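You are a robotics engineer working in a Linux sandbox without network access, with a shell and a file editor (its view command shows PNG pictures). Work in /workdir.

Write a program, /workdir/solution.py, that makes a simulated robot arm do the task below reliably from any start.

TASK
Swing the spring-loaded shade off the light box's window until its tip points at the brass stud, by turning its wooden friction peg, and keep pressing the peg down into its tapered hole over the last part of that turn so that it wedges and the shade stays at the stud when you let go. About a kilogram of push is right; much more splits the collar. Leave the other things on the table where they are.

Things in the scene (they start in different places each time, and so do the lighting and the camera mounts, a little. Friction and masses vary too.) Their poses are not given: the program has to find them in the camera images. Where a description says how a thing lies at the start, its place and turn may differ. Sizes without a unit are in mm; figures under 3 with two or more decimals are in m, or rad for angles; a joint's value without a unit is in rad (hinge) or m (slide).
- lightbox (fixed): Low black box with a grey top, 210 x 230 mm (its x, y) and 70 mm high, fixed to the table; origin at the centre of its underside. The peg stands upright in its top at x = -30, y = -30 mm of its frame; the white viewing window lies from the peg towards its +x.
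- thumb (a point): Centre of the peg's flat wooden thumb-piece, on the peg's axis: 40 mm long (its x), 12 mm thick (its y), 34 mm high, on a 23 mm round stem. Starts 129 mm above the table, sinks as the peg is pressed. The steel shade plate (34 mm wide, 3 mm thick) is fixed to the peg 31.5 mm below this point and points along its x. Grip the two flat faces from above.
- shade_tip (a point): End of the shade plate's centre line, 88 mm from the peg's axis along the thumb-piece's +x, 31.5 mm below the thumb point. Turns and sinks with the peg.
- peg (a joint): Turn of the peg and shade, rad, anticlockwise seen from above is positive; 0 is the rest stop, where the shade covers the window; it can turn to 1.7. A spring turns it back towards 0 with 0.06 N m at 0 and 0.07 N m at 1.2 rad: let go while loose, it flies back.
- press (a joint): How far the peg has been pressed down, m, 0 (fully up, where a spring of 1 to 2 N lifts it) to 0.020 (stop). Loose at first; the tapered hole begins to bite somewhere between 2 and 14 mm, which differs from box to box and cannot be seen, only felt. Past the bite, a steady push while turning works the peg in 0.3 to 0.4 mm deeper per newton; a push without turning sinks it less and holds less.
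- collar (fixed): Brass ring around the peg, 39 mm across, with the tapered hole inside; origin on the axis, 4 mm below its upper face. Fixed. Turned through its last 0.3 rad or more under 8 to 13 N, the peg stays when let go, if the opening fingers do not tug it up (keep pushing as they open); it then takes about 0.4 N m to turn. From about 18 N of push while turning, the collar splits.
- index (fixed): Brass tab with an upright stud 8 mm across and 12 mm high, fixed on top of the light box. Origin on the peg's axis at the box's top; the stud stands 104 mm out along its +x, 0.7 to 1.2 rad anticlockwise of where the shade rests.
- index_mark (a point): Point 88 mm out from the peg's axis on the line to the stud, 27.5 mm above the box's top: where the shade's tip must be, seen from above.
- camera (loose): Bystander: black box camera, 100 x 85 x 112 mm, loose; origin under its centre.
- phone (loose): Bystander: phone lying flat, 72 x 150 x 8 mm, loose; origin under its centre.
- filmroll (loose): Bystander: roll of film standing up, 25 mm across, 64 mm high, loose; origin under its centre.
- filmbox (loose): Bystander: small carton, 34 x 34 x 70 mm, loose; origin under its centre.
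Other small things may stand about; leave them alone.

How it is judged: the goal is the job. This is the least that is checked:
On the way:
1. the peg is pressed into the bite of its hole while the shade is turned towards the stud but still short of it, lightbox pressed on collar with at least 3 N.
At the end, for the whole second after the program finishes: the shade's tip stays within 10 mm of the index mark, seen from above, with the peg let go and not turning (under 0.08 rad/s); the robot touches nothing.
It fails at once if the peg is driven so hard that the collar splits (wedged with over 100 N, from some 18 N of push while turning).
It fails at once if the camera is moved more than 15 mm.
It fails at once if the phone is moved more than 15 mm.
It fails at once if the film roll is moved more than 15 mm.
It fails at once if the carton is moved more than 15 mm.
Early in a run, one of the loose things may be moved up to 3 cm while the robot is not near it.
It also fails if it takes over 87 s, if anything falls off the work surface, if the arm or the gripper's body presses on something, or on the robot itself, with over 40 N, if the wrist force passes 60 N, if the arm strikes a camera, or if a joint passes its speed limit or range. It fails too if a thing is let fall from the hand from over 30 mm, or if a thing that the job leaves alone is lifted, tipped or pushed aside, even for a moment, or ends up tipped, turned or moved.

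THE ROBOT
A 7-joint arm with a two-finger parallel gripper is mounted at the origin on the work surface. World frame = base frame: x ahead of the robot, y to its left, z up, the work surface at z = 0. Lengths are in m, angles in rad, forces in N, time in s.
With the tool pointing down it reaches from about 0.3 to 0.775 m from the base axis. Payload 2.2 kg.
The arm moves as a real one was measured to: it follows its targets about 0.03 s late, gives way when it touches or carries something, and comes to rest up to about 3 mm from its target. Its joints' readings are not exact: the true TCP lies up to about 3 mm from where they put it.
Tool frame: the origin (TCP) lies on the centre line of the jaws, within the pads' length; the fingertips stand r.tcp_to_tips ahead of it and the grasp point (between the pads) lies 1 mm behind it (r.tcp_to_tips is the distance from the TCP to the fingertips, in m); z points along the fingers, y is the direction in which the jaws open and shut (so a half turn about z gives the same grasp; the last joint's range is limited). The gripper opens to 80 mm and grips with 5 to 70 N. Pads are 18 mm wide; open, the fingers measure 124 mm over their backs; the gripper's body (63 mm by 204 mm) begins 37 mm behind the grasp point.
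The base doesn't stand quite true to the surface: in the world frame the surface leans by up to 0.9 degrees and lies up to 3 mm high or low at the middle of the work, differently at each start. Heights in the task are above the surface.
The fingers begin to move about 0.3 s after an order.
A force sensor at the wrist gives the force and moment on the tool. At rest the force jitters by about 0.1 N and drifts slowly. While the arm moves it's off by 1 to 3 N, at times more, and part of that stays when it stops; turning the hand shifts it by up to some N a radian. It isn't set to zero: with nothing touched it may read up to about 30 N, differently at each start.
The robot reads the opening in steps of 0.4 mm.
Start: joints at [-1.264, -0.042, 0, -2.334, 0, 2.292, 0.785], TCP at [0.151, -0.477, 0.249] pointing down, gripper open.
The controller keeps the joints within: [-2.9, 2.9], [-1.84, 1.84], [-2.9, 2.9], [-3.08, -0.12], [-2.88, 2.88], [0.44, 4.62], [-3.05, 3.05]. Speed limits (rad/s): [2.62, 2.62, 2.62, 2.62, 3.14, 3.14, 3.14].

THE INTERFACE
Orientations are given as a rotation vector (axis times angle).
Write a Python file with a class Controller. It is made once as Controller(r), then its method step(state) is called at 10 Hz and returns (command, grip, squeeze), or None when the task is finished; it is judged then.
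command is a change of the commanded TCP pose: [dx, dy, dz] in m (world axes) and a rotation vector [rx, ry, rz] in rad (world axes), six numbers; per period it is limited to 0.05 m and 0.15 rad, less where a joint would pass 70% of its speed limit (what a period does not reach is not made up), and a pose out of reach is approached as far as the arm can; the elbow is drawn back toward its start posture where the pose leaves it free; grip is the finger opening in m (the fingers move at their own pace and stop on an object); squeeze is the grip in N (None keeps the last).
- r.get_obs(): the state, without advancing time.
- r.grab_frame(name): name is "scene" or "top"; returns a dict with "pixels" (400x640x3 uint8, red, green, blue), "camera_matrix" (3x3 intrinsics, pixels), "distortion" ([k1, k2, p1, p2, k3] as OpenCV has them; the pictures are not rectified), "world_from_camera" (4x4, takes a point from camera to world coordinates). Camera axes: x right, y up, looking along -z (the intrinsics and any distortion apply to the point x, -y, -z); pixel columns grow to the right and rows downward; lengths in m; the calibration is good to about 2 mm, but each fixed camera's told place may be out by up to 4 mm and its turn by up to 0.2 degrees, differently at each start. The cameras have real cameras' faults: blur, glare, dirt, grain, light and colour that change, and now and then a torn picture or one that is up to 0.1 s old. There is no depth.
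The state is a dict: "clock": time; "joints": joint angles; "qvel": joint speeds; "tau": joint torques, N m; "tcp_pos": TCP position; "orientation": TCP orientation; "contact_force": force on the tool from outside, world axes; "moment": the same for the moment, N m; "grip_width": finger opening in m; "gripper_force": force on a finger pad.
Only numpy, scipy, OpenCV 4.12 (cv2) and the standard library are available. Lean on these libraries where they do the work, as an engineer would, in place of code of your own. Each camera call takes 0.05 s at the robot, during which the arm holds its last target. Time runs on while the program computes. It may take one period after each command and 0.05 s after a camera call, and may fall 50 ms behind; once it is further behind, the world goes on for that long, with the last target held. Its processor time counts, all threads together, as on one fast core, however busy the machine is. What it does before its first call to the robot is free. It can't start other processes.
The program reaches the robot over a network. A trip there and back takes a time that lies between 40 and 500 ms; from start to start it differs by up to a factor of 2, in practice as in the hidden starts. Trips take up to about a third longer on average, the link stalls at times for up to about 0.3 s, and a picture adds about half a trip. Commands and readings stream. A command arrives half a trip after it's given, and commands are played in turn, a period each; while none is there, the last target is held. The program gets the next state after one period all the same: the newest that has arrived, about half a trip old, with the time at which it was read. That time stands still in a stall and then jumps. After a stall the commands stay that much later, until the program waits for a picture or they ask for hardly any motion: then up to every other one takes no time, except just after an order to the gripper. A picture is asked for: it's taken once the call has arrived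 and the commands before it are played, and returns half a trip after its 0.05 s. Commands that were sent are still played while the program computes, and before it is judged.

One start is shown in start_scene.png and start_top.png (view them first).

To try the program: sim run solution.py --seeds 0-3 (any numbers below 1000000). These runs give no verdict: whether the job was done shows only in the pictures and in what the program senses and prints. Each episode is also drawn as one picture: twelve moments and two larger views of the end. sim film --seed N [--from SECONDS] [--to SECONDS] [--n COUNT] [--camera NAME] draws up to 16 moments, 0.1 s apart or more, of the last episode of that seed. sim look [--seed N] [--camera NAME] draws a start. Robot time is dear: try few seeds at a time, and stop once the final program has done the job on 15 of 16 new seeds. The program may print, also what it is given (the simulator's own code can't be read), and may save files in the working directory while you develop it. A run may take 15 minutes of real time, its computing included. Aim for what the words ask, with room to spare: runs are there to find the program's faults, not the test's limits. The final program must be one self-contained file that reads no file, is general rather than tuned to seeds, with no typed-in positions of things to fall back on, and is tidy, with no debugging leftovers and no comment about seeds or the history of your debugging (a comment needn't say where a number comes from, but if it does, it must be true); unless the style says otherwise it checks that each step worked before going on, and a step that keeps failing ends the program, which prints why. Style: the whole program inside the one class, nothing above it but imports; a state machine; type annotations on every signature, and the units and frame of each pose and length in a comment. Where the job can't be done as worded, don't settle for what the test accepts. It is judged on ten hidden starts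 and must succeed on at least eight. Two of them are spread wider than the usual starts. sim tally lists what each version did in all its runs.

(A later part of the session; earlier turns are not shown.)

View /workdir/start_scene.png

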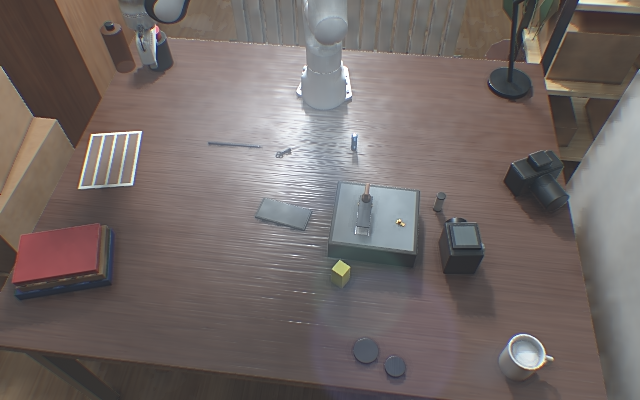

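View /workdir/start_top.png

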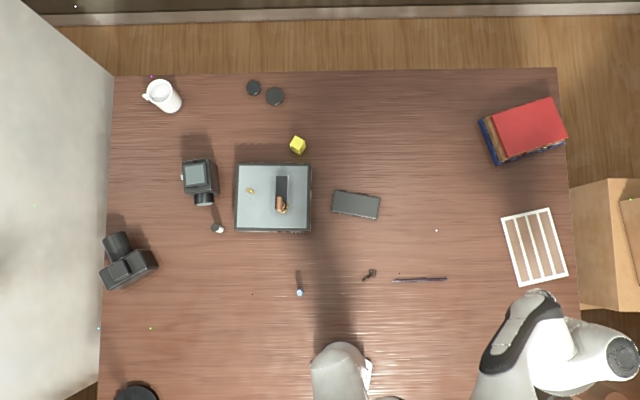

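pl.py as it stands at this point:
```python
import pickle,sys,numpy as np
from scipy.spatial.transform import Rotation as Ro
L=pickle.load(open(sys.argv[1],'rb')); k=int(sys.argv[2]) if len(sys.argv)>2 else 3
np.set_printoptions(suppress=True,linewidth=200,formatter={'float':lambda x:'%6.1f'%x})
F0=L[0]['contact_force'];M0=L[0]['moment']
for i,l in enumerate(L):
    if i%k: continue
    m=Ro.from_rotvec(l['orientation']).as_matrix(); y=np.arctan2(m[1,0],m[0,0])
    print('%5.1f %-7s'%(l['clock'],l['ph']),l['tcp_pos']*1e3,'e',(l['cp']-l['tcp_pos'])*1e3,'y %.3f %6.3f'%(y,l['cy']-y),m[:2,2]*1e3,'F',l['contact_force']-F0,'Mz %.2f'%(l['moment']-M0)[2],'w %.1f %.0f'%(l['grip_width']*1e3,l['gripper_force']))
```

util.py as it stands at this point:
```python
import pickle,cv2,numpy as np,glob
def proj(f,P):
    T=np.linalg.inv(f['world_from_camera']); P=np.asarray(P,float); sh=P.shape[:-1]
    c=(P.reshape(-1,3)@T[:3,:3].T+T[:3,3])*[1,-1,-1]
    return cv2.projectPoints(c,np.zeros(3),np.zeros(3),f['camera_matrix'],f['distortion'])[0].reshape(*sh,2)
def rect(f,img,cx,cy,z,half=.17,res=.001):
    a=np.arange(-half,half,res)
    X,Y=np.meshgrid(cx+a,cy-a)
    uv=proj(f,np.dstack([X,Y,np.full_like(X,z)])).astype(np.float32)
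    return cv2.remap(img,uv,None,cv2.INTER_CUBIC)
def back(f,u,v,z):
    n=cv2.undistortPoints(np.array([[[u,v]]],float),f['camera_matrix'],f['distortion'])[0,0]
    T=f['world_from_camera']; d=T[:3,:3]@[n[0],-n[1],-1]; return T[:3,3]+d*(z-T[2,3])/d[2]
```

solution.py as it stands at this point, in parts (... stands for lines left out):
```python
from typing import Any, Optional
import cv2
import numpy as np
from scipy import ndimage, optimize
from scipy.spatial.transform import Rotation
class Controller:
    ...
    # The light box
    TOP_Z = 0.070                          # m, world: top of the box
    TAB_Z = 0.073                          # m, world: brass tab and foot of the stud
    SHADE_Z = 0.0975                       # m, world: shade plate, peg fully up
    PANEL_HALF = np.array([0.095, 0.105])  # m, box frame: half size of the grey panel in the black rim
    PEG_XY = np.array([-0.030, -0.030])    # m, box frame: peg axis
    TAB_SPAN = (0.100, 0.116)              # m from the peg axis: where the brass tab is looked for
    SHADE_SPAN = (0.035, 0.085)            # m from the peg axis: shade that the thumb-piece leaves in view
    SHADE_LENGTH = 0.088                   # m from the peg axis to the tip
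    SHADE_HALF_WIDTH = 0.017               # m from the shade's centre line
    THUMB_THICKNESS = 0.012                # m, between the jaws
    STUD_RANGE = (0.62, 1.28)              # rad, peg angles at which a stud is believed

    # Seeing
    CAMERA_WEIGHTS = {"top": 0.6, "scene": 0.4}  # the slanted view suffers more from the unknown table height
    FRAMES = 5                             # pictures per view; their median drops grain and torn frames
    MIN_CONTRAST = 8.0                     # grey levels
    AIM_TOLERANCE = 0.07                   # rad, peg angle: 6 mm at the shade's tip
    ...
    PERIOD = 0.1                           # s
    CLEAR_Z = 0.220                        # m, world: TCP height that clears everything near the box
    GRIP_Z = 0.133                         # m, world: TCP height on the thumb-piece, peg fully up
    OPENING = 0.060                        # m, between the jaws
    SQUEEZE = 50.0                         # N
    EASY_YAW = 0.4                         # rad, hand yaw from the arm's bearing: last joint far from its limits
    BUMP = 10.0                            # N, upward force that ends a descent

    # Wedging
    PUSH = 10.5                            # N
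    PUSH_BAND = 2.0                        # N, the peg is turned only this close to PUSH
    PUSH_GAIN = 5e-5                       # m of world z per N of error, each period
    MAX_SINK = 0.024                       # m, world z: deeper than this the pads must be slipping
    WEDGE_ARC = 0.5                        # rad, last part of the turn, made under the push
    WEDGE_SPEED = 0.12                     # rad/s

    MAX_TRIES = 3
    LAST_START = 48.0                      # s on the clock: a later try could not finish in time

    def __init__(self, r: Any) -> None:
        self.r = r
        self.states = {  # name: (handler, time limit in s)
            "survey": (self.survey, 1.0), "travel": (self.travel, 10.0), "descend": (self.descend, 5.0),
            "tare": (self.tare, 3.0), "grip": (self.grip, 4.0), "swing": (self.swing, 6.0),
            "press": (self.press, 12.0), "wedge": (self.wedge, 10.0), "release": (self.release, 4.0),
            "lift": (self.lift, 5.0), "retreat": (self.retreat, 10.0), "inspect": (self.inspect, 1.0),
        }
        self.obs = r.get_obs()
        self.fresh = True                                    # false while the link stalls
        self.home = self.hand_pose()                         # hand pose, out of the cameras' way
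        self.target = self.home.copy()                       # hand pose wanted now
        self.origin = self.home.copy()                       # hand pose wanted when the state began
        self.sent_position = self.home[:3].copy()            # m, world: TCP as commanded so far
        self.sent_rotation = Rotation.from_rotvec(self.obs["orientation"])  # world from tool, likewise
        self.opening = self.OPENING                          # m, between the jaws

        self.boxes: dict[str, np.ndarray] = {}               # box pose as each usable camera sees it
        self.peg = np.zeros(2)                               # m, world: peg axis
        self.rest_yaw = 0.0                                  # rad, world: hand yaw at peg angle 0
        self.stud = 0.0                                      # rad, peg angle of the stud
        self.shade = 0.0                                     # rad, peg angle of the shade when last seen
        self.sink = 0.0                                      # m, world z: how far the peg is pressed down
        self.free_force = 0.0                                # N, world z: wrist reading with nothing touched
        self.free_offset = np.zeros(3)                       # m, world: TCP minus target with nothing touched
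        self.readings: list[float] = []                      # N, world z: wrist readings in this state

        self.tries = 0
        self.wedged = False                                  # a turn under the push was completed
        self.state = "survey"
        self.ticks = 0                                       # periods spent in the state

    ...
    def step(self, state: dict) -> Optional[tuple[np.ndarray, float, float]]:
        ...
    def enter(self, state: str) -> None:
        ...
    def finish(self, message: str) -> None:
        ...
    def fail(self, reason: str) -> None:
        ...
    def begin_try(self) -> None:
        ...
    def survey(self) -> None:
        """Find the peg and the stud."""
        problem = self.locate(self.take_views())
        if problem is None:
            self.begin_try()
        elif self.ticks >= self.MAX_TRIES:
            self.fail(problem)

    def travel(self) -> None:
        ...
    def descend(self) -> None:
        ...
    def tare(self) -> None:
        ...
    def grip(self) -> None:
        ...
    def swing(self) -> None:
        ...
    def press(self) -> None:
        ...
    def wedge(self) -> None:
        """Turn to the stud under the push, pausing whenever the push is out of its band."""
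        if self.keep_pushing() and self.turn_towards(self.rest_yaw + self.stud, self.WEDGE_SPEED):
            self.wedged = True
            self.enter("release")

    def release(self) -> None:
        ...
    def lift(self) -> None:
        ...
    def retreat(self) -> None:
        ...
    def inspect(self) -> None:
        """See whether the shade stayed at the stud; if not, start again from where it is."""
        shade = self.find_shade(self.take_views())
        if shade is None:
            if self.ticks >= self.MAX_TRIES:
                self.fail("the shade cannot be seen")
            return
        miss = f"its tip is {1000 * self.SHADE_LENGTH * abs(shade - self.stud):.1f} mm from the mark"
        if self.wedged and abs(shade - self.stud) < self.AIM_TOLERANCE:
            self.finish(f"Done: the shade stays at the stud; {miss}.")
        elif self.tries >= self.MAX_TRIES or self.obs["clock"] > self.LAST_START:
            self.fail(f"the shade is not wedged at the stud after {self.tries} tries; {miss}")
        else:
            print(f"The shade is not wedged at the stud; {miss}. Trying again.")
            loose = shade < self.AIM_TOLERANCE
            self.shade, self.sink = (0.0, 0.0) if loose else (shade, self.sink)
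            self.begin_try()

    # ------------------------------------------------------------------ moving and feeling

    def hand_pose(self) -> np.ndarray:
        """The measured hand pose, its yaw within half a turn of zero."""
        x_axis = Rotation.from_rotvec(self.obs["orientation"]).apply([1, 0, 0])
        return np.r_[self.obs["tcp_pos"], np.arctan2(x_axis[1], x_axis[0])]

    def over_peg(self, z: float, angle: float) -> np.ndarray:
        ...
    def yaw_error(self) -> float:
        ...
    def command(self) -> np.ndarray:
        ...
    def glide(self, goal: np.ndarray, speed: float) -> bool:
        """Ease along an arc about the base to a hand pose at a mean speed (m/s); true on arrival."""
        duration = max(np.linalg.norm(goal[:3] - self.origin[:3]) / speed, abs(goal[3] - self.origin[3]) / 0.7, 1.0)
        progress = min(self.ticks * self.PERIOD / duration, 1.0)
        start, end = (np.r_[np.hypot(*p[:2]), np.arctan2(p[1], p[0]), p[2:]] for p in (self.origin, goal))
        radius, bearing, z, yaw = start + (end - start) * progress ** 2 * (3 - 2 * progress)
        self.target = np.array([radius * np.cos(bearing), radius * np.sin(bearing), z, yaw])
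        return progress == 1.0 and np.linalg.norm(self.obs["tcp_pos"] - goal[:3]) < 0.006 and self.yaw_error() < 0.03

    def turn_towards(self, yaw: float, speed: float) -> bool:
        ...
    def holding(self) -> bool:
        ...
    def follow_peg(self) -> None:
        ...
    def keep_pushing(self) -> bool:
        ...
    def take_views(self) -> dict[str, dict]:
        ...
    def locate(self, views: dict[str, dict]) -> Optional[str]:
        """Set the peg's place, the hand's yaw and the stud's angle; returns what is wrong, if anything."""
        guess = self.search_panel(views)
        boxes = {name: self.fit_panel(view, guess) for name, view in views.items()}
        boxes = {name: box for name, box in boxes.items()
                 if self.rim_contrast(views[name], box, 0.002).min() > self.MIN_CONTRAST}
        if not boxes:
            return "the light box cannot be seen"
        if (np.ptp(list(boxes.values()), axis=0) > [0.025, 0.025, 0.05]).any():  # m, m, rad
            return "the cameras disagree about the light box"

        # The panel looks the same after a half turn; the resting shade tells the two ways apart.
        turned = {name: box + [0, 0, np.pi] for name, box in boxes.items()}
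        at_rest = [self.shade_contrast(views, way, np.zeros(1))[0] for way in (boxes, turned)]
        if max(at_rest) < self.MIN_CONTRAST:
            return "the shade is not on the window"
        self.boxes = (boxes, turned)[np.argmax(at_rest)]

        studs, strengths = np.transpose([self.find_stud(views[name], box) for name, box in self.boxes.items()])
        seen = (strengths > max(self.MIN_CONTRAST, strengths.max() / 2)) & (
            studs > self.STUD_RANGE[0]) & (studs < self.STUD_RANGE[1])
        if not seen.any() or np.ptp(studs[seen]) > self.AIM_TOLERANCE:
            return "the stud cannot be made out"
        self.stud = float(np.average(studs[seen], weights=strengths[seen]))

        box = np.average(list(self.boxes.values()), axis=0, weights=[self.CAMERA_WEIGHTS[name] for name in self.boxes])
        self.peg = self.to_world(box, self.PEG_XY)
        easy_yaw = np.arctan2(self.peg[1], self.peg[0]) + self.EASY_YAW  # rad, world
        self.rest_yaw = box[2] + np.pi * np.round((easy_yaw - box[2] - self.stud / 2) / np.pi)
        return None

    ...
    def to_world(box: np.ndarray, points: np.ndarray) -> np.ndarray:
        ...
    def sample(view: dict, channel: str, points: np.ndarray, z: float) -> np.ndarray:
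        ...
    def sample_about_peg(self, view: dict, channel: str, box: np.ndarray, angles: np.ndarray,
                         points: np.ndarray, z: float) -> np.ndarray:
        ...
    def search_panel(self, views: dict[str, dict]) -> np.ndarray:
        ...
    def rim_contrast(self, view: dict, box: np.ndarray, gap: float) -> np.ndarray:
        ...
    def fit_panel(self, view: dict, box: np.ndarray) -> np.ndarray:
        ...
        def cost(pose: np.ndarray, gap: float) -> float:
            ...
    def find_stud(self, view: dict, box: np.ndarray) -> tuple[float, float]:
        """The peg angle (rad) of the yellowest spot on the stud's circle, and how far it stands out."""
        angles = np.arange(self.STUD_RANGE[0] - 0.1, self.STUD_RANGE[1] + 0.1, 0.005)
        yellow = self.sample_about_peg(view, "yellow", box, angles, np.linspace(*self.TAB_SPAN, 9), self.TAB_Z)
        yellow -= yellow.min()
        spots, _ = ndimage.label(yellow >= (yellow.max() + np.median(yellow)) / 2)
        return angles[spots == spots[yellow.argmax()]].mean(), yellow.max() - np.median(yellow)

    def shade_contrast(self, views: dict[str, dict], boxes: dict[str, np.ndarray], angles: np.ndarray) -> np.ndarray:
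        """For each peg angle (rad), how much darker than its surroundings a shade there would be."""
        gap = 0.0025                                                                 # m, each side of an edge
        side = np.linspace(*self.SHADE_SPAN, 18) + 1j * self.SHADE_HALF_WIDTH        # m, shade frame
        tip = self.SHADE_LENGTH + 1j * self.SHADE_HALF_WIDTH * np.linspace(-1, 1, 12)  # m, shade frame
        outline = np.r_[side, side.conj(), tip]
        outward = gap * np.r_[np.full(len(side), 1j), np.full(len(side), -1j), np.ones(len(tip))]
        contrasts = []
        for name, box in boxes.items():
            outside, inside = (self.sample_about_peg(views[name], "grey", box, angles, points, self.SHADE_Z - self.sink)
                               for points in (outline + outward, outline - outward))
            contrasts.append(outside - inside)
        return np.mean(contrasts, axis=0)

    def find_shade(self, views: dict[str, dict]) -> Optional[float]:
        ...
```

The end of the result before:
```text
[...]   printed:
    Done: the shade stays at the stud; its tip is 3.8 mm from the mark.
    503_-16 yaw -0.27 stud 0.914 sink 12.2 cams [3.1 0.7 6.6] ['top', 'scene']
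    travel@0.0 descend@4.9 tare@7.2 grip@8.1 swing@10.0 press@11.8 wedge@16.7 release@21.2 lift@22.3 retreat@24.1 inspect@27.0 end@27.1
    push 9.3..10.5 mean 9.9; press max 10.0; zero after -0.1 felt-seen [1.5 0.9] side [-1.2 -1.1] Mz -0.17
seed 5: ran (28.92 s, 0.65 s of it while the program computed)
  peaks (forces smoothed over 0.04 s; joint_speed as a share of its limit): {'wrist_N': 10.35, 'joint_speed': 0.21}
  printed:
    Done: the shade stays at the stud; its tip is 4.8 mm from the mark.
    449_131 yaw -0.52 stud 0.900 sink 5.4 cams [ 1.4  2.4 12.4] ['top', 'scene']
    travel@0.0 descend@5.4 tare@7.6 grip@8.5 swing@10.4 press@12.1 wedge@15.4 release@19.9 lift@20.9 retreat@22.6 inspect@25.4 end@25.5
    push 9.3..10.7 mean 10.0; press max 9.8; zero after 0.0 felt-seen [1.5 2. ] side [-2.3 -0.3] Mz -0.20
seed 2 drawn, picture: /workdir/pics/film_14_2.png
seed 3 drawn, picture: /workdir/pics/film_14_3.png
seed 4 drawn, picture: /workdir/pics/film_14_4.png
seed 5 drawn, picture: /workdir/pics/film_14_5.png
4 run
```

```bash
cd /workdir; cat > fin.py <<'E'
import pickle,sys,numpy as np,cv2
from solution import Controller as C
c=C.__new__(C); rows=[]
for k in sys.argv[1:]:
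    d=pickle.load(open('logs/v%s.pkl'%k,'rb')); v=d['vs'][-1]; c.sink=d['sink']; ims=[]; o=[]
    for n,b in d['boxes'].items():
        a=np.arange(-.1,1.8,.005); s=c.shade_contrast(v,{n:b},a); o.append((n,round(float(a[s.argmax()]-d['stud']),3),round(float(s.max()))))
        X,Y=np.meshgrid(np.arange(-.03,.13,.0004),np.arange(.06,-.06,-.0004)); z=(X+1j*Y)*np.exp(1j*d['stud'])
        xy=c.to_world(b,np.dstack([z.real,z.imag])+c.PEG_XY)
        g,bl,ye=[c.sample(v[n],ch,xy,c.SHADE_Z-c.sink) for ch in('grey','blue','yellow')]
        im=np.dstack([bl,bl+ye,bl+ye]).clip(0,255).astype(np.uint8).copy()
        cv2.rectangle(im,(75,150-42),(75+220,150+42),(0,0,255),1); cv2.line(im,(0,150),(400,150),(255,0,0),1); ims.append(im)
    print(k,o); rows.append(np.hstack((ims*2)[:2]))
if len(rows)%2: rows.append(rows[0]*0)
cv2.imwrite('pics/r.png',np.vstack([np.hstack(rows[i:i+2]) for i in range(0,len(rows),2)]))
E
python3 fin.py 413_-149 548_-109 503_-16 449_131; python3 pl.py logs/548_-109.pkl 1 | awk '$1>19 && $1<22.2'; python3 pl.py logs/413_-149.pkl 2 | awk '$1>7 && $1<22.2'
```

View /workdir/pics/r.png

```text
413_-149 [('top', -0.024, 32), ('scene', -0.059, 29)]
548_-109 [('top', -0.023, 16), ('scene', -0.058, 20)]
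503_-16 [('top', -0.024, 33), ('scene', -0.069, 12)]
449_131 [('top', -0.035, 40), ('scene', -0.07, 26)]
 19.1 wedge   [ 549.8 -105.0  126.9] e [  -0.3    0.2   -5.7] y 0.385  0.041 [   1.8    0.2] F [  -3.6    1.3   10.1] Mz -0.15 w 11.8 50
 19.2 wedge   [ 549.8 -105.0  126.9] e [  -0.3    0.2   -5.7] y 0.396  0.042 [   1.8    0.2] F [  -3.9    1.1   10.2] Mz -0.18 w 11.8 50
 19.3 wedge   [ 549.8 -105.0  126.9] e [  -0.3    0.2   -5.7] y 0.409  0.041 [   1.8    0.1] F [  -3.7    1.2   10.1] Mz -0.19 w 11.8 50
 19.4 wedge   [ 549.8 -105.0  126.9] e [  -0.3    0.2   -5.7] y 0.420  0.042 [   1.8    0.2] F [  -3.7    1.2   10.1] Mz -0.15 w 11.8 50
 19.5 wedge   [ 549.8 -104.9  126.9] e [  -0.3    0.2   -5.7] y 0.433  0.042 [   1.8    0.2] F [  -3.7    1.3   10.2] Mz -0.21 w 11.8 50
 19.6 wedge   [ 549.8 -104.9  126.9] e [  -0.3    0.2   -5.7] y 0.445  0.041 [   1.8    0.1] F [  -3.7    1.5   10.0] Mz -0.18 w 11.8 50
 19.7 wedge   [ 549.8 -104.9  126.9] e [  -0.3    0.2   -5.7] y 0.457  0.041 [   1.8    0.1] F [  -3.7    1.6   10.5] Mz -0.19 w 11.8 50
 19.8 wedge   [ 549.8 -104.8  126.9] e [  -0.3    0.2   -5.6] y 0.469  0.041 [   1.8    0.1] F [  -3.6    1.0   10.2] Mz -0.16 w 11.8 50
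 19.9 wedge   [ 549.8 -104.7  126.8] e [  -0.3    0.1   -5.6] y 0.480  0.042 [   1.8    0.3] F [  -3.8    1.4   10.1] Mz -0.17 w 11.8 50
 20.0 wedge   [ 549.7 -104.7  126.8] e [  -0.2    0.2   -5.6] y 0.492  0.042 [   1.8    0.4] F [  -4.0    1.7   10.3] Mz -0.15 w 11.8 50
 20.1 wedge   [ 549.7 -104.7  126.8] e [  -0.2    0.2   -5.6] y 0.504  0.038 [   1.8    0.5] F [  -4.0    1.7   10.3] Mz -0.22 w 11.8 50
 20.2 wedge   [ 549.7 -104.6  126.8] e [  -0.2    0.2   -5.6] y 0.517  0.025 [   1.7    0.5] F [  -3.9    1.1    9.9] Mz -0.21 w 11.8 50
 20.3 wedge   [ 549.7 -104.6  126.7] e [  -0.2    0.2   -5.6] y 0.529  0.013 [   1.7    0.5] F [  -3.8    1.4    9.8] Mz -0.20 w 11.8 50
 20.4 wedge   [ 549.7 -104.6  126.7] e [  -0.2    0.2   -5.6] y 0.536  0.006 [   1.7    0.5] F [  -4.1    1.4    9.6] Mz -0.17 w 11.8 50
 20.5 wedge   [ 549.7 -104.6  126.7] e [  -0.2    0.2   -5.7] y 0.538  0.004 [   1.7    0.5] F [  -4.0    1.6    9.9] Mz -0.15 w 11.8 50
 20.6 release [ 549.7 -104.6  126.7] e [  -0.2    0.2   -5.7] y 0.538  0.004 [   1.7    0.5] F [  -3.7    1.6   10.1] Mz -0.15 w 11.8 50
 20.7 release [ 549.7 -104.6  126.7] e [  -0.2    0.2   -5.6] y 0.538  0.004 [   1.6    0.5] F [  -3.8    1.6    9.9] Mz -0.16 w 11.8 50
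 20.8 release [ 549.7 -104.6  126.7] e [  -0.2    0.2   -5.6] y 0.539  0.004 [   1.7    0.5] F [  -3.9    1.4   10.1] Mz -0.17 w 11.8 50
 20.9 release [ 549.7 -104.6  126.7] e [  -0.2    0.2   -5.6] y 0.539  0.003 [   1.7    0.5] F [  -3.8    1.9    9.9] Mz -0.15 w 11.8 50
 21.0 release [ 549.7 -104.6  126.7] e [  -0.2    0.2   -5.6] y 0.539  0.003 [   1.7    0.5] F [  -3.9    1.6   10.2] Mz -0.15 w 11.8 50
 21.1 release [ 549.7 -104.6  126.7] e [  -0.2    0.2   -5.6] y 0.539  0.003 [   1.6    0.1] F [  -3.3    2.2    6.4] Mz -0.08 w 11.8 17
 21.2 release [ 548.7 -104.7  122.5] e [   0.7    0.4   -1.5] y 0.541  0.002 [  -1.8    0.5] F [  -0.4    0.3   -0.5] Mz -0.02 w 18.6 0
 21.3 release [ 548.9 -105.7  119.6] e [   0.6    1.3    1.5] y 0.540  0.002 [  -0.1   -0.1] F [  -1.1   -0.4   -0.9] Mz -0.01 w 28.4 0
 21.4 release [ 549.6 -105.6  120.4] e [  -0.1    1.3    0.6] y 0.541  0.001 [   1.8   -0.7] F [  -0.8   -0.2    0.0] Mz -0.02 w 38.3 0
 21.5 release [ 549.9 -105.3  120.8] e [  -0.4    0.9    0.3] y 0.541  0.001 [   2.5   -0.8] F [  -0.7   -0.2   -0.6] Mz -0.02 w 48.2 0
 21.6 release [ 549.8 -105.4  120.8] e [  -0.3    1.1    0.3] y 0.541  0.002 [   2.4   -0.9] F [  -0.6   -0.2    0.2] Mz -0.01 w 57.3 0
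 21.7 lift    [ 549.8 -105.6  120.8] e [  -0.3    1.2    1.4] y 0.541  0.002 [   2.4   -0.9] F [  -0.8   -0.2   -0.2] Mz -0.02 w 59.6 0
 21.8 lift    [ 549.8 -105.5  120.8] e [  -0.3    1.1    4.3] y 0.541  0.002 [   2.4   -0.9] F [  -0.9   -0.2   -0.3] Mz -0.02 w 60.0 0
 21.9 lift    [ 549.8 -105.4  120.8] e [  -0.3    1.1    9.0] y 0.541  0.002 [   2.4   -0.9] F [  -0.5   -0.1    0.0] Mz -0.02 w 60.0 0
 22.0 lift    [ 549.9 -105.5  120.9] e [  -0.4    1.1   14.8] y 0.541  0.002 [   2.6   -1.0] F [  -0.8   -0.4   -0.3] Mz -0.03 w 60.0 0
 22.1 lift    [ 550.0 -105.6  122.8] e [  -0.5    1.2   20.1] y 0.541  0.002 [   3.4   -1.2] F [  -0.8   -0.4   -0.9] Mz -0.00 w 60.0 0
  7.1 tare    [ 413.3 -150.5  133.7] e [   0.2    0.8   -0.7] y -0.248  0.000 [   0.1    1.3] F [   0.0    0.6    0.2] Mz -0.01 w 60.0 0
  7.3 tare    [ 413.3 -150.6  133.6] e [   0.2    0.8   -0.6] y -0.248  0.000 [  -0.0    0.9] F [  -0.5    0.5   -0.1] Mz -0.02 w 60.0 0
  7.5 grip    [ 413.3 -150.6  133.6] e [   0.2    0.8   -0.6] y -0.248  0.000 [  -0.2    0.5] F [  -0.1    0.6   -0.0] Mz -0.02 w 60.0 0
  7.7 grip    [ 413.3 -150.6  133.6] e [   0.2    0.9   -0.6] y -0.248 -0.000 [  -0.3    0.2] F [   0.1    0.7   -0.1] Mz -0.03 w 60.0 0
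  7.9 grip    [ 413.3 -150.7  133.6] e [   0.3    0.9   -0.6] y -0.248 -0.000 [  -0.4   -0.2] F [  -0.1    0.8    0.0] Mz -0.02 w 60.0 0
  8.1 grip    [ 413.3 -150.7  133.6] e [   0.3    1.0   -0.6] y -0.247 -0.000 [  -0.5   -0.5] F [  -0.1    0.7    0.1] Mz -0.02 w 44.2 0
  8.3 grip    [ 413.3 -150.8  133.6] e [   0.3    1.0   -0.6] y -0.247 -0.000 [  -0.6   -0.8] F [  -0.0    0.6    0.1] Mz 0.01 w 23.7 0
  8.5 grip    [ 413.1 -151.7  133.6] e [   0.5    1.9   -0.6] y -0.250  0.002 [   0.1   -0.8] F [  -1.3   -1.7    0.8] Mz 0.00 w 11.8 50
  8.7 grip    [ 413.0 -151.8  133.6] e [   0.5    1.8   -0.6] y -0.250  0.002 [   0.0   -1.0] F [  -0.8   -0.6    1.0] Mz 0.02 w 11.8 50
  8.9 grip    [ 413.0 -151.8  133.6] e [   0.5    1.6   -0.6] y -0.250  0.002 [  -0.1   -1.3] F [  -0.9   -1.0    1.0] Mz 0.01 w 11.8 50
  9.1 grip    [ 413.0 -151.8  133.6] e [   0.5    1.5   -0.6] y -0.249  0.002 [  -0.2   -1.5] F [  -0.7   -0.5    1.4] Mz 0.00 w 11.8 50
  9.3 grip    [ 413.0 -151.8  133.6] e [   0.5    1.5   -0.6] y -0.249  0.002 [  -0.3   -1.7] F [  -0.8   -0.5    1.0] Mz 0.02 w 11.8 50
  9.5 swing   [ 413.0 -151.8  133.6] e [   0.5    1.4   -0.6] y -0.249  0.062 [  -0.3   -1.8] F [  -0.8   -0.5    1.3] Mz -0.02 w 11.8 50
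  9.7 swing   [ 413.1 -151.6  133.6] e [   0.5    1.3   -0.6] y -0.193  0.065 [  -0.4   -1.9] F [  -0.3   -0.3    1.5] Mz -0.08 w 11.8 50
  9.9 swing   [ 413.1 -151.5  133.6] e [   0.4    1.2   -0.6] y -0.133  0.065 [  -0.4   -1.9] F [  -1.1   -0.2    1.0] Mz -0.09 w 11.8 50
 10.1 swing   [ 413.2 -151.4  133.6] e [   0.4    1.0   -0.6] y -0.073  0.065 [  -0.4   -1.9] F [  -1.1    0.3    0.8] Mz -0.08 w 11.8 50
 10.3 swing   [ 413.2 -151.2  133.6] e [   0.3    0.9   -0.6] y -0.013  0.065 [  -0.4   -1.7] F [  -1.1    0.8    0.7] Mz -0.09 w 11.8 50
 10.5 swing   [ 413.2 -151.1  133.5] e [   0.3    0.7   -0.5] y 0.047  0.065 [  -0.4   -1.5] F [  -1.2    1.3    0.9] Mz -0.08 w 11.8 50
 10.7 swing   [ 413.2 -150.9  133.5] e [   0.4    0.6   -0.5] y 0.107  0.059 [  -0.5   -1.3] F [  -1.2    1.9    1.1] Mz -0.09 w 11.8 50
 10.9 swing   [ 413.2 -150.8  133.5] e [   0.4    0.5   -0.5] y 0.161  0.005 [  -0.5   -0.9] F [  -1.6    1.6    1.5] Mz -0.09 w 11.8 50
 11.1 press   [ 413.1 -150.8  133.4] e [   0.4    0.5   -0.9] y 0.164  0.002 [  -0.2   -0.2] F [  -1.5    1.7    1.1] Mz -0.10 w 11.8 50
 11.3 press   [ 413.1 -150.8  133.4] e [   0.4    0.5   -1.8] y 0.164  0.002 [  -0.4   -0.3] F [  -1.0    1.7    1.3] Mz -0.08 w 11.8 50
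 11.5 press   [ 413.0 -150.8  133.0] e [   0.5    0.4   -2.4] y 0.164  0.002 [  -0.7   -0.3] F [  -0.4    1.3    1.1] Mz -0.09 w 11.8 50
 11.7 press   [ 413.1 -150.8  131.9] e [   0.5    0.4   -2.2] y 0.164  0.002 [  -0.8   -0.2] F [  -0.4    1.5    1.4] Mz -0.10 w 11.8 50
 11.9 press   [ 413.1 -150.8  131.1] e [   0.5    0.4   -2.4] y 0.164  0.002 [  -0.9   -0.2] F [  -0.5    1.7    1.3] Mz -0.07 w 11.8 50
 12.1 press   [ 413.1 -150.8  130.2] e [   0.5    0.4   -2.4] y 0.164  0.002 [  -0.9   -0.1] F [  -0.7    1.7    1.2] Mz -0.09 w 11.8 50
 12.3 press   [ 413.1 -150.8  129.2] e [   0.4    0.4   -2.3] y 0.164  0.002 [  -1.0   -0.1] F [  -0.9    1.5    1.6] Mz -0.09 w 11.8 50
 12.5 press   [ 413.1 -150.7  128.4] e [   0.4    0.4   -2.4] y 0.164  0.002 [  -1.1   -0.1] F [  -0.8    1.4    1.6] Mz -0.10 w 11.8 50
 12.7 press   [ 413.1 -150.7  127.5] e [   0.4    0.4   -2.4] y 0.164  0.002 [  -1.1   -0.1] F [  -0.8    1.4    1.8] Mz -0.09 w 11.8 50
 12.9 press   [ 413.1 -150.7  126.6] e [   0.4    0.4   -2.3] y 0.164  0.002 [  -1.2   -0.0] F [  -1.2    1.7    1.7] Mz -0.09 w 11.8 50
 13.1 press   [ 413.1 -150.7  125.7] e [   0.4    0.4   -2.4] y 0.164  0.002 [  -1.2   -0.0] F [  -1.0    1.8    1.6] Mz -0.09 w 11.8 50
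 13.3 press   [ 413.1 -150.7  124.9] e [   0.4    0.4   -2.4] y 0.164  0.002 [  -1.2   -0.0] F [  -1.1    1.8    2.1] Mz -0.09 w 11.8 50
 13.5 press   [ 413.1 -150.7  124.3] e [   0.4    0.4   -2.7] y 0.164  0.002 [  -1.1   -0.0] F [  -1.5    1.8    3.0] Mz -0.07 w 11.8 50
 13.7 press   [ 413.1 -150.7  123.9] e [   0.4    0.4   -2.9] y 0.164  0.002 [  -1.0   -0.1] F [  -1.6    1.8    4.3] Mz -0.09 w 11.8 50
 13.9 press   [ 413.1 -150.7  123.6] e [   0.4    0.4   -3.2] y 0.164  0.002 [  -0.9   -0.1] F [  -2.0    2.3    5.3] Mz -0.09 w 11.8 50
 14.1 press   [ 413.2 -150.7  123.4] e [   0.4    0.4   -3.5] y 0.164  0.002 [  -0.8   -0.1] F [  -2.1    2.4    6.3] Mz -0.10 w 11.8 50
 14.3 press   [ 413.2 -150.7  123.3] e [   0.4    0.4   -3.7] y 0.164  0.002 [  -0.7   -0.2] F [  -2.6    2.6    7.5] Mz -0.09 w 11.8 50
 14.5 press   [ 413.2 -150.7  123.2] e [   0.3    0.4   -3.9] y 0.164  0.002 [  -0.6   -0.2] F [  -2.9    2.4    7.8] Mz -0.10 w 11.8 50
 14.7 press   [ 413.2 -150.7  123.1] e [   0.3    0.4   -4.0] y 0.164  0.002 [  -0.5   -0.2] F [  -2.7    2.5    8.4] Mz -0.10 w 11.8 50
 14.9 press   [ 413.2 -150.7  123.1] e [   0.3    0.4   -4.2] y 0.164  0.002 [  -0.5   -0.2] F [  -3.3    2.5    8.9] Mz -0.11 w 11.8 50
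 15.1 press   [ 413.2 -150.7  123.0] e [   0.3    0.4   -4.3] y 0.164  0.002 [  -0.4   -0.3] F [  -3.4    2.8    9.2] Mz -0.09 w 11.8 50
 15.3 press   [ 413.2 -150.7  123.0] e [   0.3    0.4   -4.3] y 0.164  0.002 [  -0.4   -0.2] F [  -3.4    2.7    9.6] Mz -0.10 w 11.8 50
 15.5 press   [ 413.2 -150.7  123.0] e [   0.3    0.4   -4.4] y 0.164  0.002 [  -0.3   -0.3] F [  -3.6    2.5   10.1] Mz -0.10 w 11.8 50
 15.7 press   [ 413.2 -150.7  122.9] e [   0.3    0.4   -4.4] y 0.164  0.002 [  -0.3   -0.3] F [  -3.5    2.5   10.1] Mz -0.09 w 11.8 50
 15.9 wedge   [ 413.2 -150.7  122.9] e [   0.3    0.4   -4.4] y 0.164  0.026 [  -0.3   -0.3] F [  -3.6    2.8   10.3] Mz -0.09 w 11.8 50
 16.1 wedge   [ 413.2 -150.7  122.8] e [   0.3    0.4   -4.3] y 0.186  0.028 [  -0.4   -0.2] F [  -3.6    2.8   10.0] Mz -0.14 w 11.8 50
 16.3 wedge   [ 413.2 -150.7  122.7] e [   0.4    0.3   -4.3] y 0.210  0.028 [  -0.5   -0.2] F [  -3.4    3.1   10.0] Mz -0.16 w 11.8 50
 16.5 wedge   [ 413.2 -150.6  122.6] e [   0.4    0.3   -4.3] y 0.233  0.029 [  -0.6   -0.2] F [  -3.3    3.3   10.1] Mz -0.17 w 11.8 50
 16.7 wedge   [ 413.1 -150.6  122.5] e [   0.4    0.3   -4.3] y 0.258  0.028 [  -0.7   -0.1] F [  -3.4    3.5    9.9] Mz -0.18 w 11.8 50
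 16.9 wedge   [ 413.1 -150.5  122.5] e [   0.4    0.2   -4.3] y 0.280  0.030 [  -0.7   -0.1] F [  -3.3    3.3   10.4] Mz -0.22 w 11.8 50
 17.1 wedge   [ 413.1 -150.4  122.4] e [   0.4    0.2   -4.3] y 0.306  0.028 [  -0.8   -0.1] F [  -3.6    3.8    9.9] Mz -0.20 w 11.8 50
 17.3 wedge   [ 413.1 -150.4  122.4] e [   0.4    0.2   -4.3] y 0.329  0.029 [  -0.8   -0.0] F [  -3.8    3.5   10.0] Mz -0.20 w 11.8 50
 17.5 wedge   [ 413.1 -150.3  122.3] e [   0.4    0.2   -4.3] y 0.353  0.029 [  -0.9    0.0] F [  -3.8    3.3   10.3] Mz -0.17 w 11.8 50
 17.7 wedge   [ 413.1 -150.2  122.2] e [   0.4    0.1   -4.3] y 0.377  0.029 [  -0.9    0.0] F [  -4.0    3.1   10.0] Mz -0.19 w 11.8 50
 17.9 wedge   [ 413.1 -150.1  122.2] e [   0.5    0.1   -4.3] y 0.400  0.030 [  -1.0    0.1] F [  -4.3    3.0   10.5] Mz -0.18 w 11.8 50
 18.1 wedge   [ 413.0 -150.1  122.2] e [   0.5    0.1   -4.3] y 0.425  0.029 [  -1.0    0.1] F [  -3.8    3.1   10.0] Mz -0.19 w 11.8 50
 18.3 wedge   [ 413.0 -150.0  122.1] e [   0.5    0.1   -4.3] y 0.449  0.029 [  -1.0    0.2] F [  -3.7    3.2   10.1] Mz -0.22 w 11.8 50
 18.5 wedge   [ 413.0 -150.0  122.1] e [   0.5    0.1   -4.3] y 0.472  0.030 [  -1.1    0.3] F [  -4.3    3.4    9.8] Mz -0.20 w 11.8 50
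 18.7 wedge   [ 413.0 -149.9  122.0] e [   0.6    0.1   -4.3] y 0.496  0.030 [  -1.1    0.3] F [  -4.4    3.3   10.4] Mz -0.23 w 11.8 50
 18.9 wedge   [ 412.9 -149.8  122.0] e [   0.6    0.1   -4.3] y 0.521  0.029 [  -1.2    0.4] F [  -4.6    3.2   10.3] Mz -0.21 w 11.8 50
 19.0 wedge   [ 412.9 -149.8  122.0] e [   0.6    0.2   -4.3] y 0.527  0.035 [  -1.2    0.4] F [  -4.5    3.7   10.3] Mz -0.22 w 11.8 50
 19.3 wedge   [ 412.9 -149.8  122.0] e [   0.6    0.2   -4.3] y 0.558  0.027 [  -1.3    0.5] F [  -4.5    3.5   10.7] Mz -0.22 w 11.8 50
 19.5 wedge   [ 412.9 -149.7  121.9] e [   0.7    0.2   -4.3] y 0.570  0.040 [  -1.3    0.5] F [  -4.7    3.3   10.3] Mz -0.21 w 11.8 50
 19.7 wedge   [ 412.8 -149.7  121.9] e [   0.7    0.2   -4.3] y 0.595  0.039 [  -1.4    0.5] F [  -4.7    2.8   10.6] Mz -0.22 w 11.8 50
 19.9 wedge   [ 412.8 -149.6  121.9] e [   0.7    0.2   -4.3] y 0.619  0.039 [  -1.5    0.6] F [  -5.3    3.3   10.6] Mz -0.23 w 11.8 50
 20.1 wedge   [ 412.8 -149.5  121.8] e [   0.7    0.2   -4.2] y 0.643  0.023 [  -1.5    0.6] F [  -4.9    3.2   10.7] Mz -0.21 w 11.8 50
 20.3 wedge   [ 412.8 -149.5  121.8] e [   0.8    0.2   -4.2] y 0.662  0.004 [  -1.6    0.7] F [  -5.2    3.5   10.9] Mz -0.23 w 11.8 50
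 20.5 release [ 412.8 -149.5  121.8] e [   0.8    0.2   -4.2] y 0.663  0.003 [  -1.6    0.7] F [  -5.3    3.1   10.8] Mz -0.22 w 11.8 50
 20.7 release [ 412.8 -149.5  121.8] e [   0.8    0.2   -4.2] y 0.663  0.003 [  -1.6    0.7] F [  -5.1    3.4   10.7] Mz -0.21 w 11.8 50
 20.9 release [ 412.8 -149.5  121.8] e [   0.8    0.2   -4.2] y 0.663  0.003 [  -1.6    0.7] F [  -5.2    3.3   10.6] Mz -0.21 w 11.8 50
 21.1 release [ 413.0 -149.6  118.6] e [   0.5    0.3   -0.9] y 0.665  0.001 [  -0.2    0.4] F [  -0.6    1.0    0.1] Mz -0.04 w 20.1 0
 21.3 release [ 413.6 -149.9  117.4] e [  -0.1    0.6    0.2] y 0.664  0.002 [   1.2   -0.1] F [  -0.5    0.9    0.3] Mz -0.03 w 39.9 0
 21.5 release [ 413.7 -150.0  117.5] e [  -0.2    0.7    0.1] y 0.664  0.002 [   1.4   -0.2] F [  -0.7    0.8   -0.1] Mz -0.03 w 58.1 0
 21.7 lift    [ 413.7 -150.1  117.5] e [  -0.2    0.8    4.0] y 0.664  0.002 [   1.4   -0.2] F [  -0.5    0.7    0.4] Mz -0.04 w 60.0 0
 21.9 lift    [ 413.7 -150.3  117.8] e [  -0.2    1.0   14.1] y 0.664  0.002 [   1.9   -0.4] F [  -0.3    0.8   -0.1] Mz -0.04 w 60.0 0
 22.1 lift    [ 414.0 -150.5  124.8] e [  -0.5    1.2   21.9] y 0.664  0.002 [   3.3   -1.3] F [  -0.5    0.7    0.1] Mz -0.03 w 60.0 0
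```

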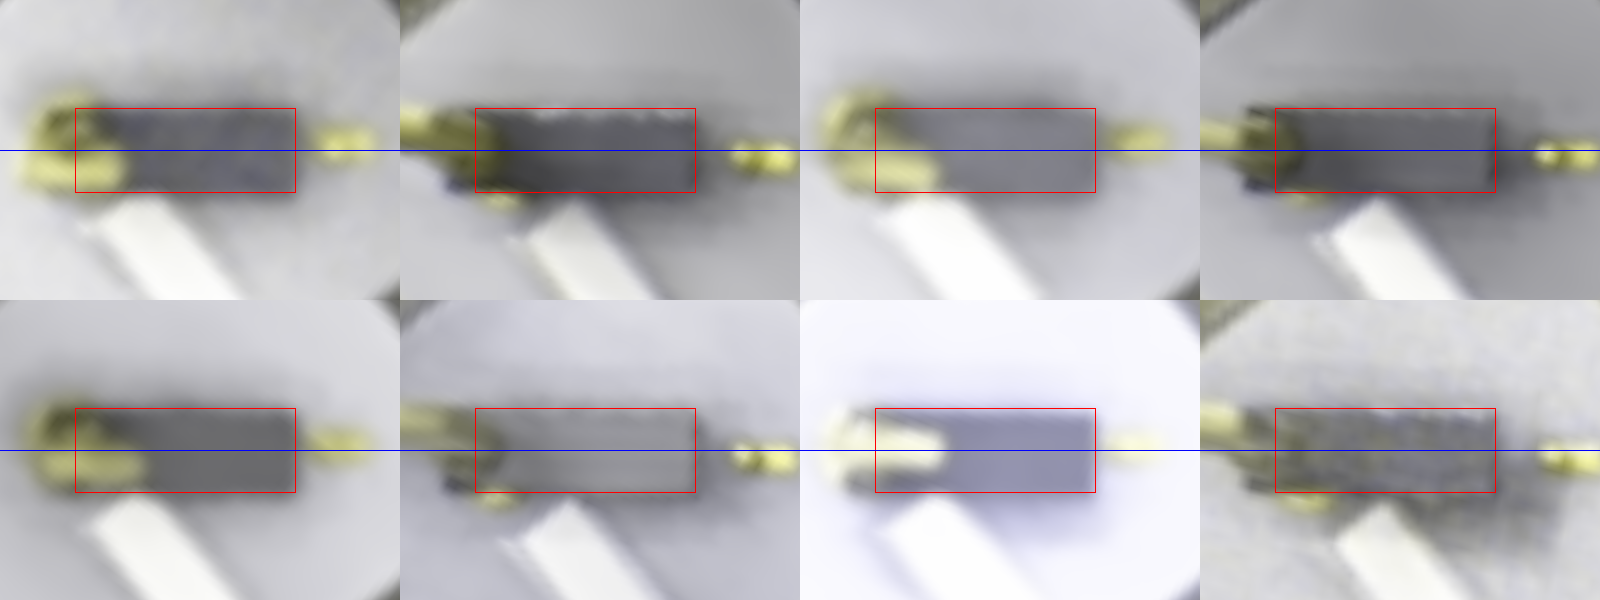

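```bash
cd /workdir; cat > est.py <<'E'
import pickle,glob,numpy as np,cv2
from solution import Controller as C
np.set_printoptions(suppress=True,linewidth=200,precision=3)
class R:
    def __init__(s,d): s.d=d; s.i=0
    def get_obs(s): return s.d['state']
    def grab_frame(s,n): s.i+=1; return s.d[n][s.i%len(s.d[n])]
S=[]
for fn in sorted(glob.glob('data/g*.pkl')):
    c=C(R(pickle.load(open(fn,'rb')))); v=c.take_views(); c.locate(v); S.append((v,c.boxes,0,0))
for fn in sorted(glob.glob('logs/v*.pkl')):
    d=pickle.load(open(fn,'rb')); S.append((d['vs'][-1],d['boxes'],d['stud'],d['sink']))
a=np.arange(-.1,1.8,.005)
for gap in (.0025,.0012):
  for r0 in (.035,.05):
   for mode in ('sum','geo'):
    out=[]
    for v,bs,t,sink in S:
        P={}
        for n,b in bs.items():
            e=[]
            for sg in (1,-1):
                side=np.linspace(r0,.085,18)
                o,i=[c.sample_about_peg(v[n],'grey',b,a,side+sg*1j*(.017+g),.0975-sink) for g in (gap,-gap)]
                e.append(o-i)
            P[n]=(e[0]+e[1])/2 if mode=='sum' else np.sqrt(e[0].clip(0)*e[1].clip(0))
        out.append([a[p.argmax()]-t for p in (P['top'],P['scene'],.6*P['top']+.4*P['scene'])])
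    print(gap,r0,mode); print(np.array(out).T)
E
python3 est.py
```

```text
0.0025 0.035 sum
[[-0.005  0.01  -0.045  0.     0.005 -0.015 -0.005 -0.005 -0.024 -0.035 -0.024 -0.023]
 [ 0.     0.005 -0.015  0.     0.005 -0.005  0.025 -0.005 -0.059 -0.07  -0.069 -0.058]
 [ 0.     0.01  -0.03   0.     0.005 -0.01   0.015 -0.005 -0.049 -0.05  -0.039 -0.048]]
0.0025 0.035 geo
[[-0.005  0.02  -0.055  0.005  0.005 -0.015  0.015 -0.005 -0.024 -0.04  -0.024 -0.018]
 [ 0.     0.015 -0.01   0.005  0.005 -0.005  0.03   0.    -0.059 -0.08  -0.059 -0.058]
 [ 0.     0.02  -0.025  0.005  0.005 -0.01   0.025  0.    -0.044 -0.06  -0.044 -0.033]]
0.0025 0.05 sum
[[-0.005  0.005 -0.04   0.     0.005 -0.02  -0.01  -0.005 -0.019 -0.03  -0.024 -0.013]
 [ 0.     0.005 -0.015  0.     0.    -0.005  0.02  -0.005 -0.059 -0.065 -0.064 -0.058]
 [ 0.     0.005 -0.025  0.     0.005 -0.01   0.01  -0.005 -0.039 -0.045 -0.039 -0.043]]
0.0025 0.05 geo
[[-0.005  0.015 -0.04   0.005  0.    -0.02   0.005 -0.005 -0.019 -0.035 -0.024 -0.018]
 [ 0.     0.015 -0.01   0.005  0.005 -0.005  0.02   0.    -0.059 -0.085 -0.064 -0.063]
 [ 0.     0.015 -0.02   0.005  0.005 -0.01   0.015 -0.005 -0.039 -0.07  -0.044 -0.033]]
0.0012 0.035 sum
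[[-0.005  0.01  -0.045  0.     0.    -0.02  -0.005 -0.005 -0.024 -0.035 -0.024 -0.013]
 [ 0.     0.01  -0.02   0.     0.005 -0.005  0.025  0.    -0.059 -0.06  -0.064 -0.053]
 [-0.005  0.01  -0.025  0.     0.005 -0.01   0.015  0.    -0.044 -0.05  -0.044 -0.043]]
0.0012 0.035 geo
[[-0.005  0.02  -0.055  0.     0.    -0.02   0.01  -0.005 -0.024 -0.04  -0.024 -0.013]
 [ 0.     0.015 -0.015  0.005  0.01  -0.005  0.025  0.    -0.059 -0.07  -0.054 -0.053]
 [-0.005  0.015 -0.02   0.005  0.005 -0.01   0.02   0.    -0.044 -0.06  -0.044 -0.033]]
0.0012 0.05 sum
[[-0.005  0.01  -0.035  0.     0.    -0.02  -0.005 -0.005 -0.019 -0.03  -0.024 -0.018]
 [ 0.     0.005 -0.015  0.     0.005 -0.005  0.02   0.    -0.054 -0.06  -0.059 -0.048]
 [-0.005  0.005 -0.025  0.     0.005 -0.01   0.015  0.    -0.044 -0.045 -0.039 -0.043]]
0.0012 0.05 geo
[[-0.005  0.015 -0.035  0.     0.    -0.02   0.005 -0.005 -0.019 -0.03  -0.024 -0.018]
 [ 0.     0.01  -0.015  0.     0.005 -0.005  0.02   0.    -0.054 -0.085 -0.059 -0.053]
 [-0.005  0.01  -0.02   0.     0.005 -0.01   0.015  0.    -0.039 -0.065 -0.044 -0.038]]
```

```bash
cd /workdir; python3 - <<'E'
s=open('solution.py').read()
def rep(a,b):
    global s
    assert s.count(a)==1,a
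    s=s.replace(a,b)
rep("SHADE_SPAN = (0.035, 0.085)","SHADE_SPAN = (0.045, 0.085)")
rep("""    WEDGE_SPEED = 0.12                     # rad/s
""","""    WEDGE_SPEED = 0.12                     # rad/s
    SHADE_LAG = 0.025                      # rad, by which the shade trails the hand while wedging
""")
rep("""        self.wedged = False                                  # a turn under the push was completed
""","")
rep("""        if self.keep_pushing() and self.turn_towards(self.rest_yaw + self.stud, self.WEDGE_SPEED):
            self.wedged = True
""","""        goal = self.rest_yaw + self.stud + self.SHADE_LAG  # rad, world
        if self.keep_pushing() and self.turn_towards(goal, self.WEDGE_SPEED):
""")
a=s.index("        shade = self.find_shade(self.take_views())"); b=s.index("    # ------------------------------------------------------------------ moving and feeling")
s=s[:a]+'''        if not self.find_shade(self.take_views()):
            if self.ticks >= self.MAX_LOOKS:
                self.fail("the shade cannot be seen")
            return
        miss = f"its tip is {2000 * self.SHADE_LENGTH * np.sin(abs(self.shade - self.stud) / 2):.1f} mm from the mark"
        if abs(self.shade - self.stud) < self.AIM_TOLERANCE:
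            self.finish(f"Done: the shade stays at the stud; {miss}.")
        elif self.tries >= self.MAX_TRIES or self.obs["clock"] > self.LAST_START:
            self.fail(f"the shade is not at the stud after {self.tries} tries; {miss}")
        else:
            print(f"The shade is not at the stud; {miss}. Trying again.")
            self.begin_try()

'''+s[b:]
rep("elif self.ticks >= self.MAX_TRIES:","elif self.ticks >= self.MAX_LOOKS:")
rep("    MAX_TRIES = 3\n","    MAX_LOOKS = 3\n    MAX_TRIES = 3\n")
rep("< 0.006 and self.yaw_error()","< 0.010 and self.yaw_error()")
rep("self.shade_contrast(views, way, np.zeros(1))[0]","self.shade_contrast(views, way, np.zeros(1), 0.0)[0]")
a=s.index("    def shade_contrast")
s=s[:a]+'''    def shade_contrast(self, views: dict[str, dict], boxes: dict[str, np.ndarray], angles: np.ndarray,
                       sink: float) -> np.ndarray:
        """For each peg angle (rad), how much darker than its surroundings a shade pressed down by sink (m) is."""
        side = np.linspace(*self.SHADE_SPAN, 18) + 1j * self.SHADE_HALF_WIDTH          # m, shade frame
        tip = self.SHADE_LENGTH + 1j * self.SHADE_HALF_WIDTH * np.linspace(-1, 1, 12)  # m, shade frame
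        outline = np.r_[side, side.conj(), tip]
        outward = 0.0025 * np.repeat([1j, -1j, 1], [len(side), len(side), len(tip)])   # m, shade frame
        contrasts = []
        for name, box in boxes.items():
            outside, inside = (self.sample_about_peg(views[name], "grey", box, angles, points, self.SHADE_Z - sink)
                               for points in (outline + outward, outline - outward))
            contrasts.append(outside - inside)
        return np.average(contrasts, axis=0, weights=[self.CAMERA_WEIGHTS[name] for name in boxes])

    def find_shade(self, views: dict[str, dict]) -> bool:
        """Update the shade's angle and sink: stuck where it was pressed, or back at rest. False if unseen."""
        angles = np.arange(0.15, 1.75, 0.005)
        stuck = self.shade_contrast(views, self.boxes, angles, self.sink)
        at_rest = self.shade_contrast(views, self.boxes, np.zeros(1), 0.0)[0]
        if max(stuck.max(), at_rest) < self.MIN_CONTRAST:
            return False
        self.shade, self.sink = (float(angles[stuck.argmax()]), self.sink) if stuck.max() > at_rest else (0.0, 0.0)
        return True
'''
open('solution.py','w').write(s)
E
cat > fault.py <<'E'

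B2=Controller
class Controller(B2):
    def begin_try(s):
        super().begin_try()
        if s.tries==1:
            if s.peg[0]<0.55: s.PUSH=1.0; s.PUSH_BAND=4.0
            else: s.SHADE_LAG=-0.15
        else:
            s.PUSH=Base.PUSH; s.PUSH_BAND=Base.PUSH_BAND; s.SHADE_LAG=Base.SHADE_LAG
E
cat solution.py wrap.py fault.py > devf.py; sim run devf.py --seeds 0,6
```

```text
seed 0: ran (56.49 s, 0.52 s of it while the program computed)
  peaks (forces smoothed over 0.04 s; joint_speed as a share of its limit): {'wrist_N': 10.98, 'joint_speed': 0.28}
  printed:
    The shade is not at the stud; its tip is 15.9 mm from the mark. Trying again.
    Done: the shade stays at the stud; its tip is 1.4 mm from the mark.
    578_-33 yaw -0.45 stud 1.131 sink 15.5 cams [12.6  0.8  2.4] ['top', 'scene']
    travel@0.0 descend@5.1 tare@7.3 grip@8.2 swing@10.1 press@12.5 wedge@18.8 release@22.1 lift@23.2 retreat@25.0 inspect@27.8 travel@27.9 descend@32.8 tare@35.4 grip@36.3 swing@38.2 press@39.7 wedge@42.2 release@47.0 lift@48.1 retreat@49.9 inspect@52.9 end@53.0
    push 9.1..10.5 mean 9.9; press max 10.2; zero after -0.0 felt-seen [-0.6  0.1] side [-2.8 -1.3] Mz -0.17
seed 6: ran (54.74 s, 0.64 s of it while the program computed)
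  peaks (forces smoothed over 0.04 s; joint_speed as a share of its limit): {'wrist_N': 10.8, 'joint_speed': 0.19}
  printed:
    The shade is not at the stud; its tip is 60.7 mm from the mark. Trying again.
    Done: the shade stays at the stud; its tip is 0.6 mm from the mark.
    523_-41 yaw -0.28 stud 0.704 sink 16.8 cams [2.7 0.6 2.1] ['top', 'scene']
    travel@0.0 descend@5.7 tare@7.9 grip@8.8 swing@10.7 press@11.8 wedge@12.2 release@16.9 lift@18.1 retreat@19.7 inspect@22.3 travel@22.4 descend@27.6 tare@29.8 grip@30.7 swing@32.6 press@33.7 wedge@39.7 release@44.6 lift@45.8 retreat@47.7 inspect@50.4 end@50.5
    push 0.3..10.6 mean 5.5; press max 9.9; zero after -0.4 felt-seen [0.9 3.6] side [-1.8  0.8] Mz -0.17
seed 0 drawn, picture: /workdir/pics/film_16_0.png
seed 6 drawn, picture: /workdir/pics/film_16_6.png
2 run
```

```bash
cd /workdir; python3 - <<'E'
s=open('solution.py').read()
a=s.index("        # The panel looks the same after a half turn"); b=s.index("        seen = (strengths")
s=s[:a]+'''        # The panel looks the same after a half turn; the resting shade and the stud tell the two ways apart.
        ways = [boxes, {name: box + [0, 0, np.pi] for name, box in boxes.items()}]
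        sightings = np.array([[self.find_stud(views[name], box) for name, box in way.items()] for way in ways])
        at_rest = [self.shade_contrast(views, way, np.zeros(1), 0.0)[0] for way in ways]
        best = np.argmax(at_rest + sightings[..., 1].mean(axis=1))
        self.boxes = ways[best]

        studs, strengths = sightings[best].T
'''+s[b:]
old=s[s.index("        seen = (strengths"):s.index("        if not seen.any()")]
s=s.replace(old,'''        plausible = (studs > self.STUD_RANGE[0]) & (studs < self.STUD_RANGE[1])
        seen = plausible & (strengths > max(self.MIN_CONTRAST, strengths.max() / 2))
''')
open('solution.py','w').write(s)
E
cat > stress.py <<'E'
import pickle,glob,numpy as np,cv2
from scipy.spatial.transform import Rotation as Ro
from solution import Controller
from util import proj
rng=np.random.default_rng(0)
class R:
    def __init__(s,d,f): s.d=d; s.i=0; s.f=f
    def get_obs(s): return s.d['state']
    def grab_frame(s,n):
        s.i+=1; f=dict(s.d[n][s.i%3]); s.f(n,f,s.i); f['pixels']=np.clip(f['pixels'],0,255).astype(np.uint8); return f
def smudge(f,P,sg,a):
    u,v=proj(f,P); Y,X=np.mgrid[:400,:640]; w=a*np.exp(-((X-u)**2+(Y-v)**2)/2/sg**2)[...,None]; f['pixels']=f['pixels']*(1-w)+w*170
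for fn in sorted(glob.glob('data/g*.pkl')):
    d=pickle.load(open(fn,'rb')); c0=Controller(R(d,lambda *a:0)); c0.locate(c0.take_views())
    S=np.r_[c0.peg+.107*np.array([np.cos(c0.rest_yaw+c0.stud),np.sin(c0.rest_yaw+c0.stud)]),.07]
    def shift(n,f,i):
        T=f['world_from_camera'].copy(); T[:3,3]+=[.006,-.004,0] if n=='top' else [-.006,.004,0]; f['world_from_camera']=T
    T={'bright':lambda n,f,i:f.update(pixels=f['pixels']*1.3),'dark':lambda n,f,i:f.update(pixels=f['pixels']*.35+rng.normal(0,8,(400,640,3))),
       'blur':lambda n,f,i:f.update(pixels=cv2.GaussianBlur(f['pixels'],(0,0),1.6)),
       'notop':lambda n,f,i:n=='top' and f.update(pixels=f['pixels']*0+200),'noscene':lambda n,f,i:n=='scene' and f.update(pixels=f['pixels']*0+200),
       'smT':lambda n,f,i:n=='top' and smudge(f,S,20,.95),'smS':lambda n,f,i:n=='scene' and smudge(f,S,20,.95),
       'torn':lambda n,f,i:i%5<2 and f.update(pixels=np.roll(f['pixels'],15,1)),'shift':shift}
    o=[]
    for k,f in T.items():
        c=Controller(R(d,f)); e=c.locate(c.take_views())
        o.append(k+':'+(e or '%.0f/%.0f'%(np.linalg.norm(c.peg-c0.peg)*1e3,1e3*(c.rest_yaw+c.stud-c0.rest_yaw-c0.stud))))
    print(fn,' '.join(o))
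E
python3 stress.py
```

```text
data/g000.pkl bright:0/1 dark:0/2 blur:1/-0 notop:3/3 noscene:2/-1 smT:0/-1 smS:0/2 torn:0/2 shift:1/1
data/g001.pkl bright:0/2 dark:0/-0 blur:1/7 notop:8/0 noscene:5/0 smT:0/-2 smS:0/2 torn:0/-1 shift:1/-0
data/g002.pkl bright:0/-7 dark:0/-1 blur:0/3 notop:5/2 noscene:3/-1 smT:0/0 smS:0/0 torn:0/-2 shift:1/-0
data/g003.pkl bright:0/2 dark:0/-0 blur:0/0 notop:2/4 noscene:1/-4 smT:0/1 smS:0/-3 torn:0/-1 shift:1/-0
data/g004.pkl bright:0/-6 dark:0/5 blur:1/0 notop:2/2 noscene:1/-0 smT:0/-2 smS:0/3 torn:0/-1 shift:1/0
data/g005.pkl bright:2/-1 dark:0/5 blur:1/-2 notop:2/8 noscene:1/10 smT:0/-0 smS:0/16 torn:0/0 shift:1/0
data/g006.pkl bright:0/-0 dark:0/0 blur:1/-2 notop:2/3 noscene:1/-2 smT:0/2 smS:0/-1 torn:0/1 shift:1/0
data/g007.pkl bright:0/-1 dark:0/2 blur:1/1 notop:3/-1 noscene:2/2 smT:0/-1 smS:0/2 torn:0/1 shift:1/-0
```

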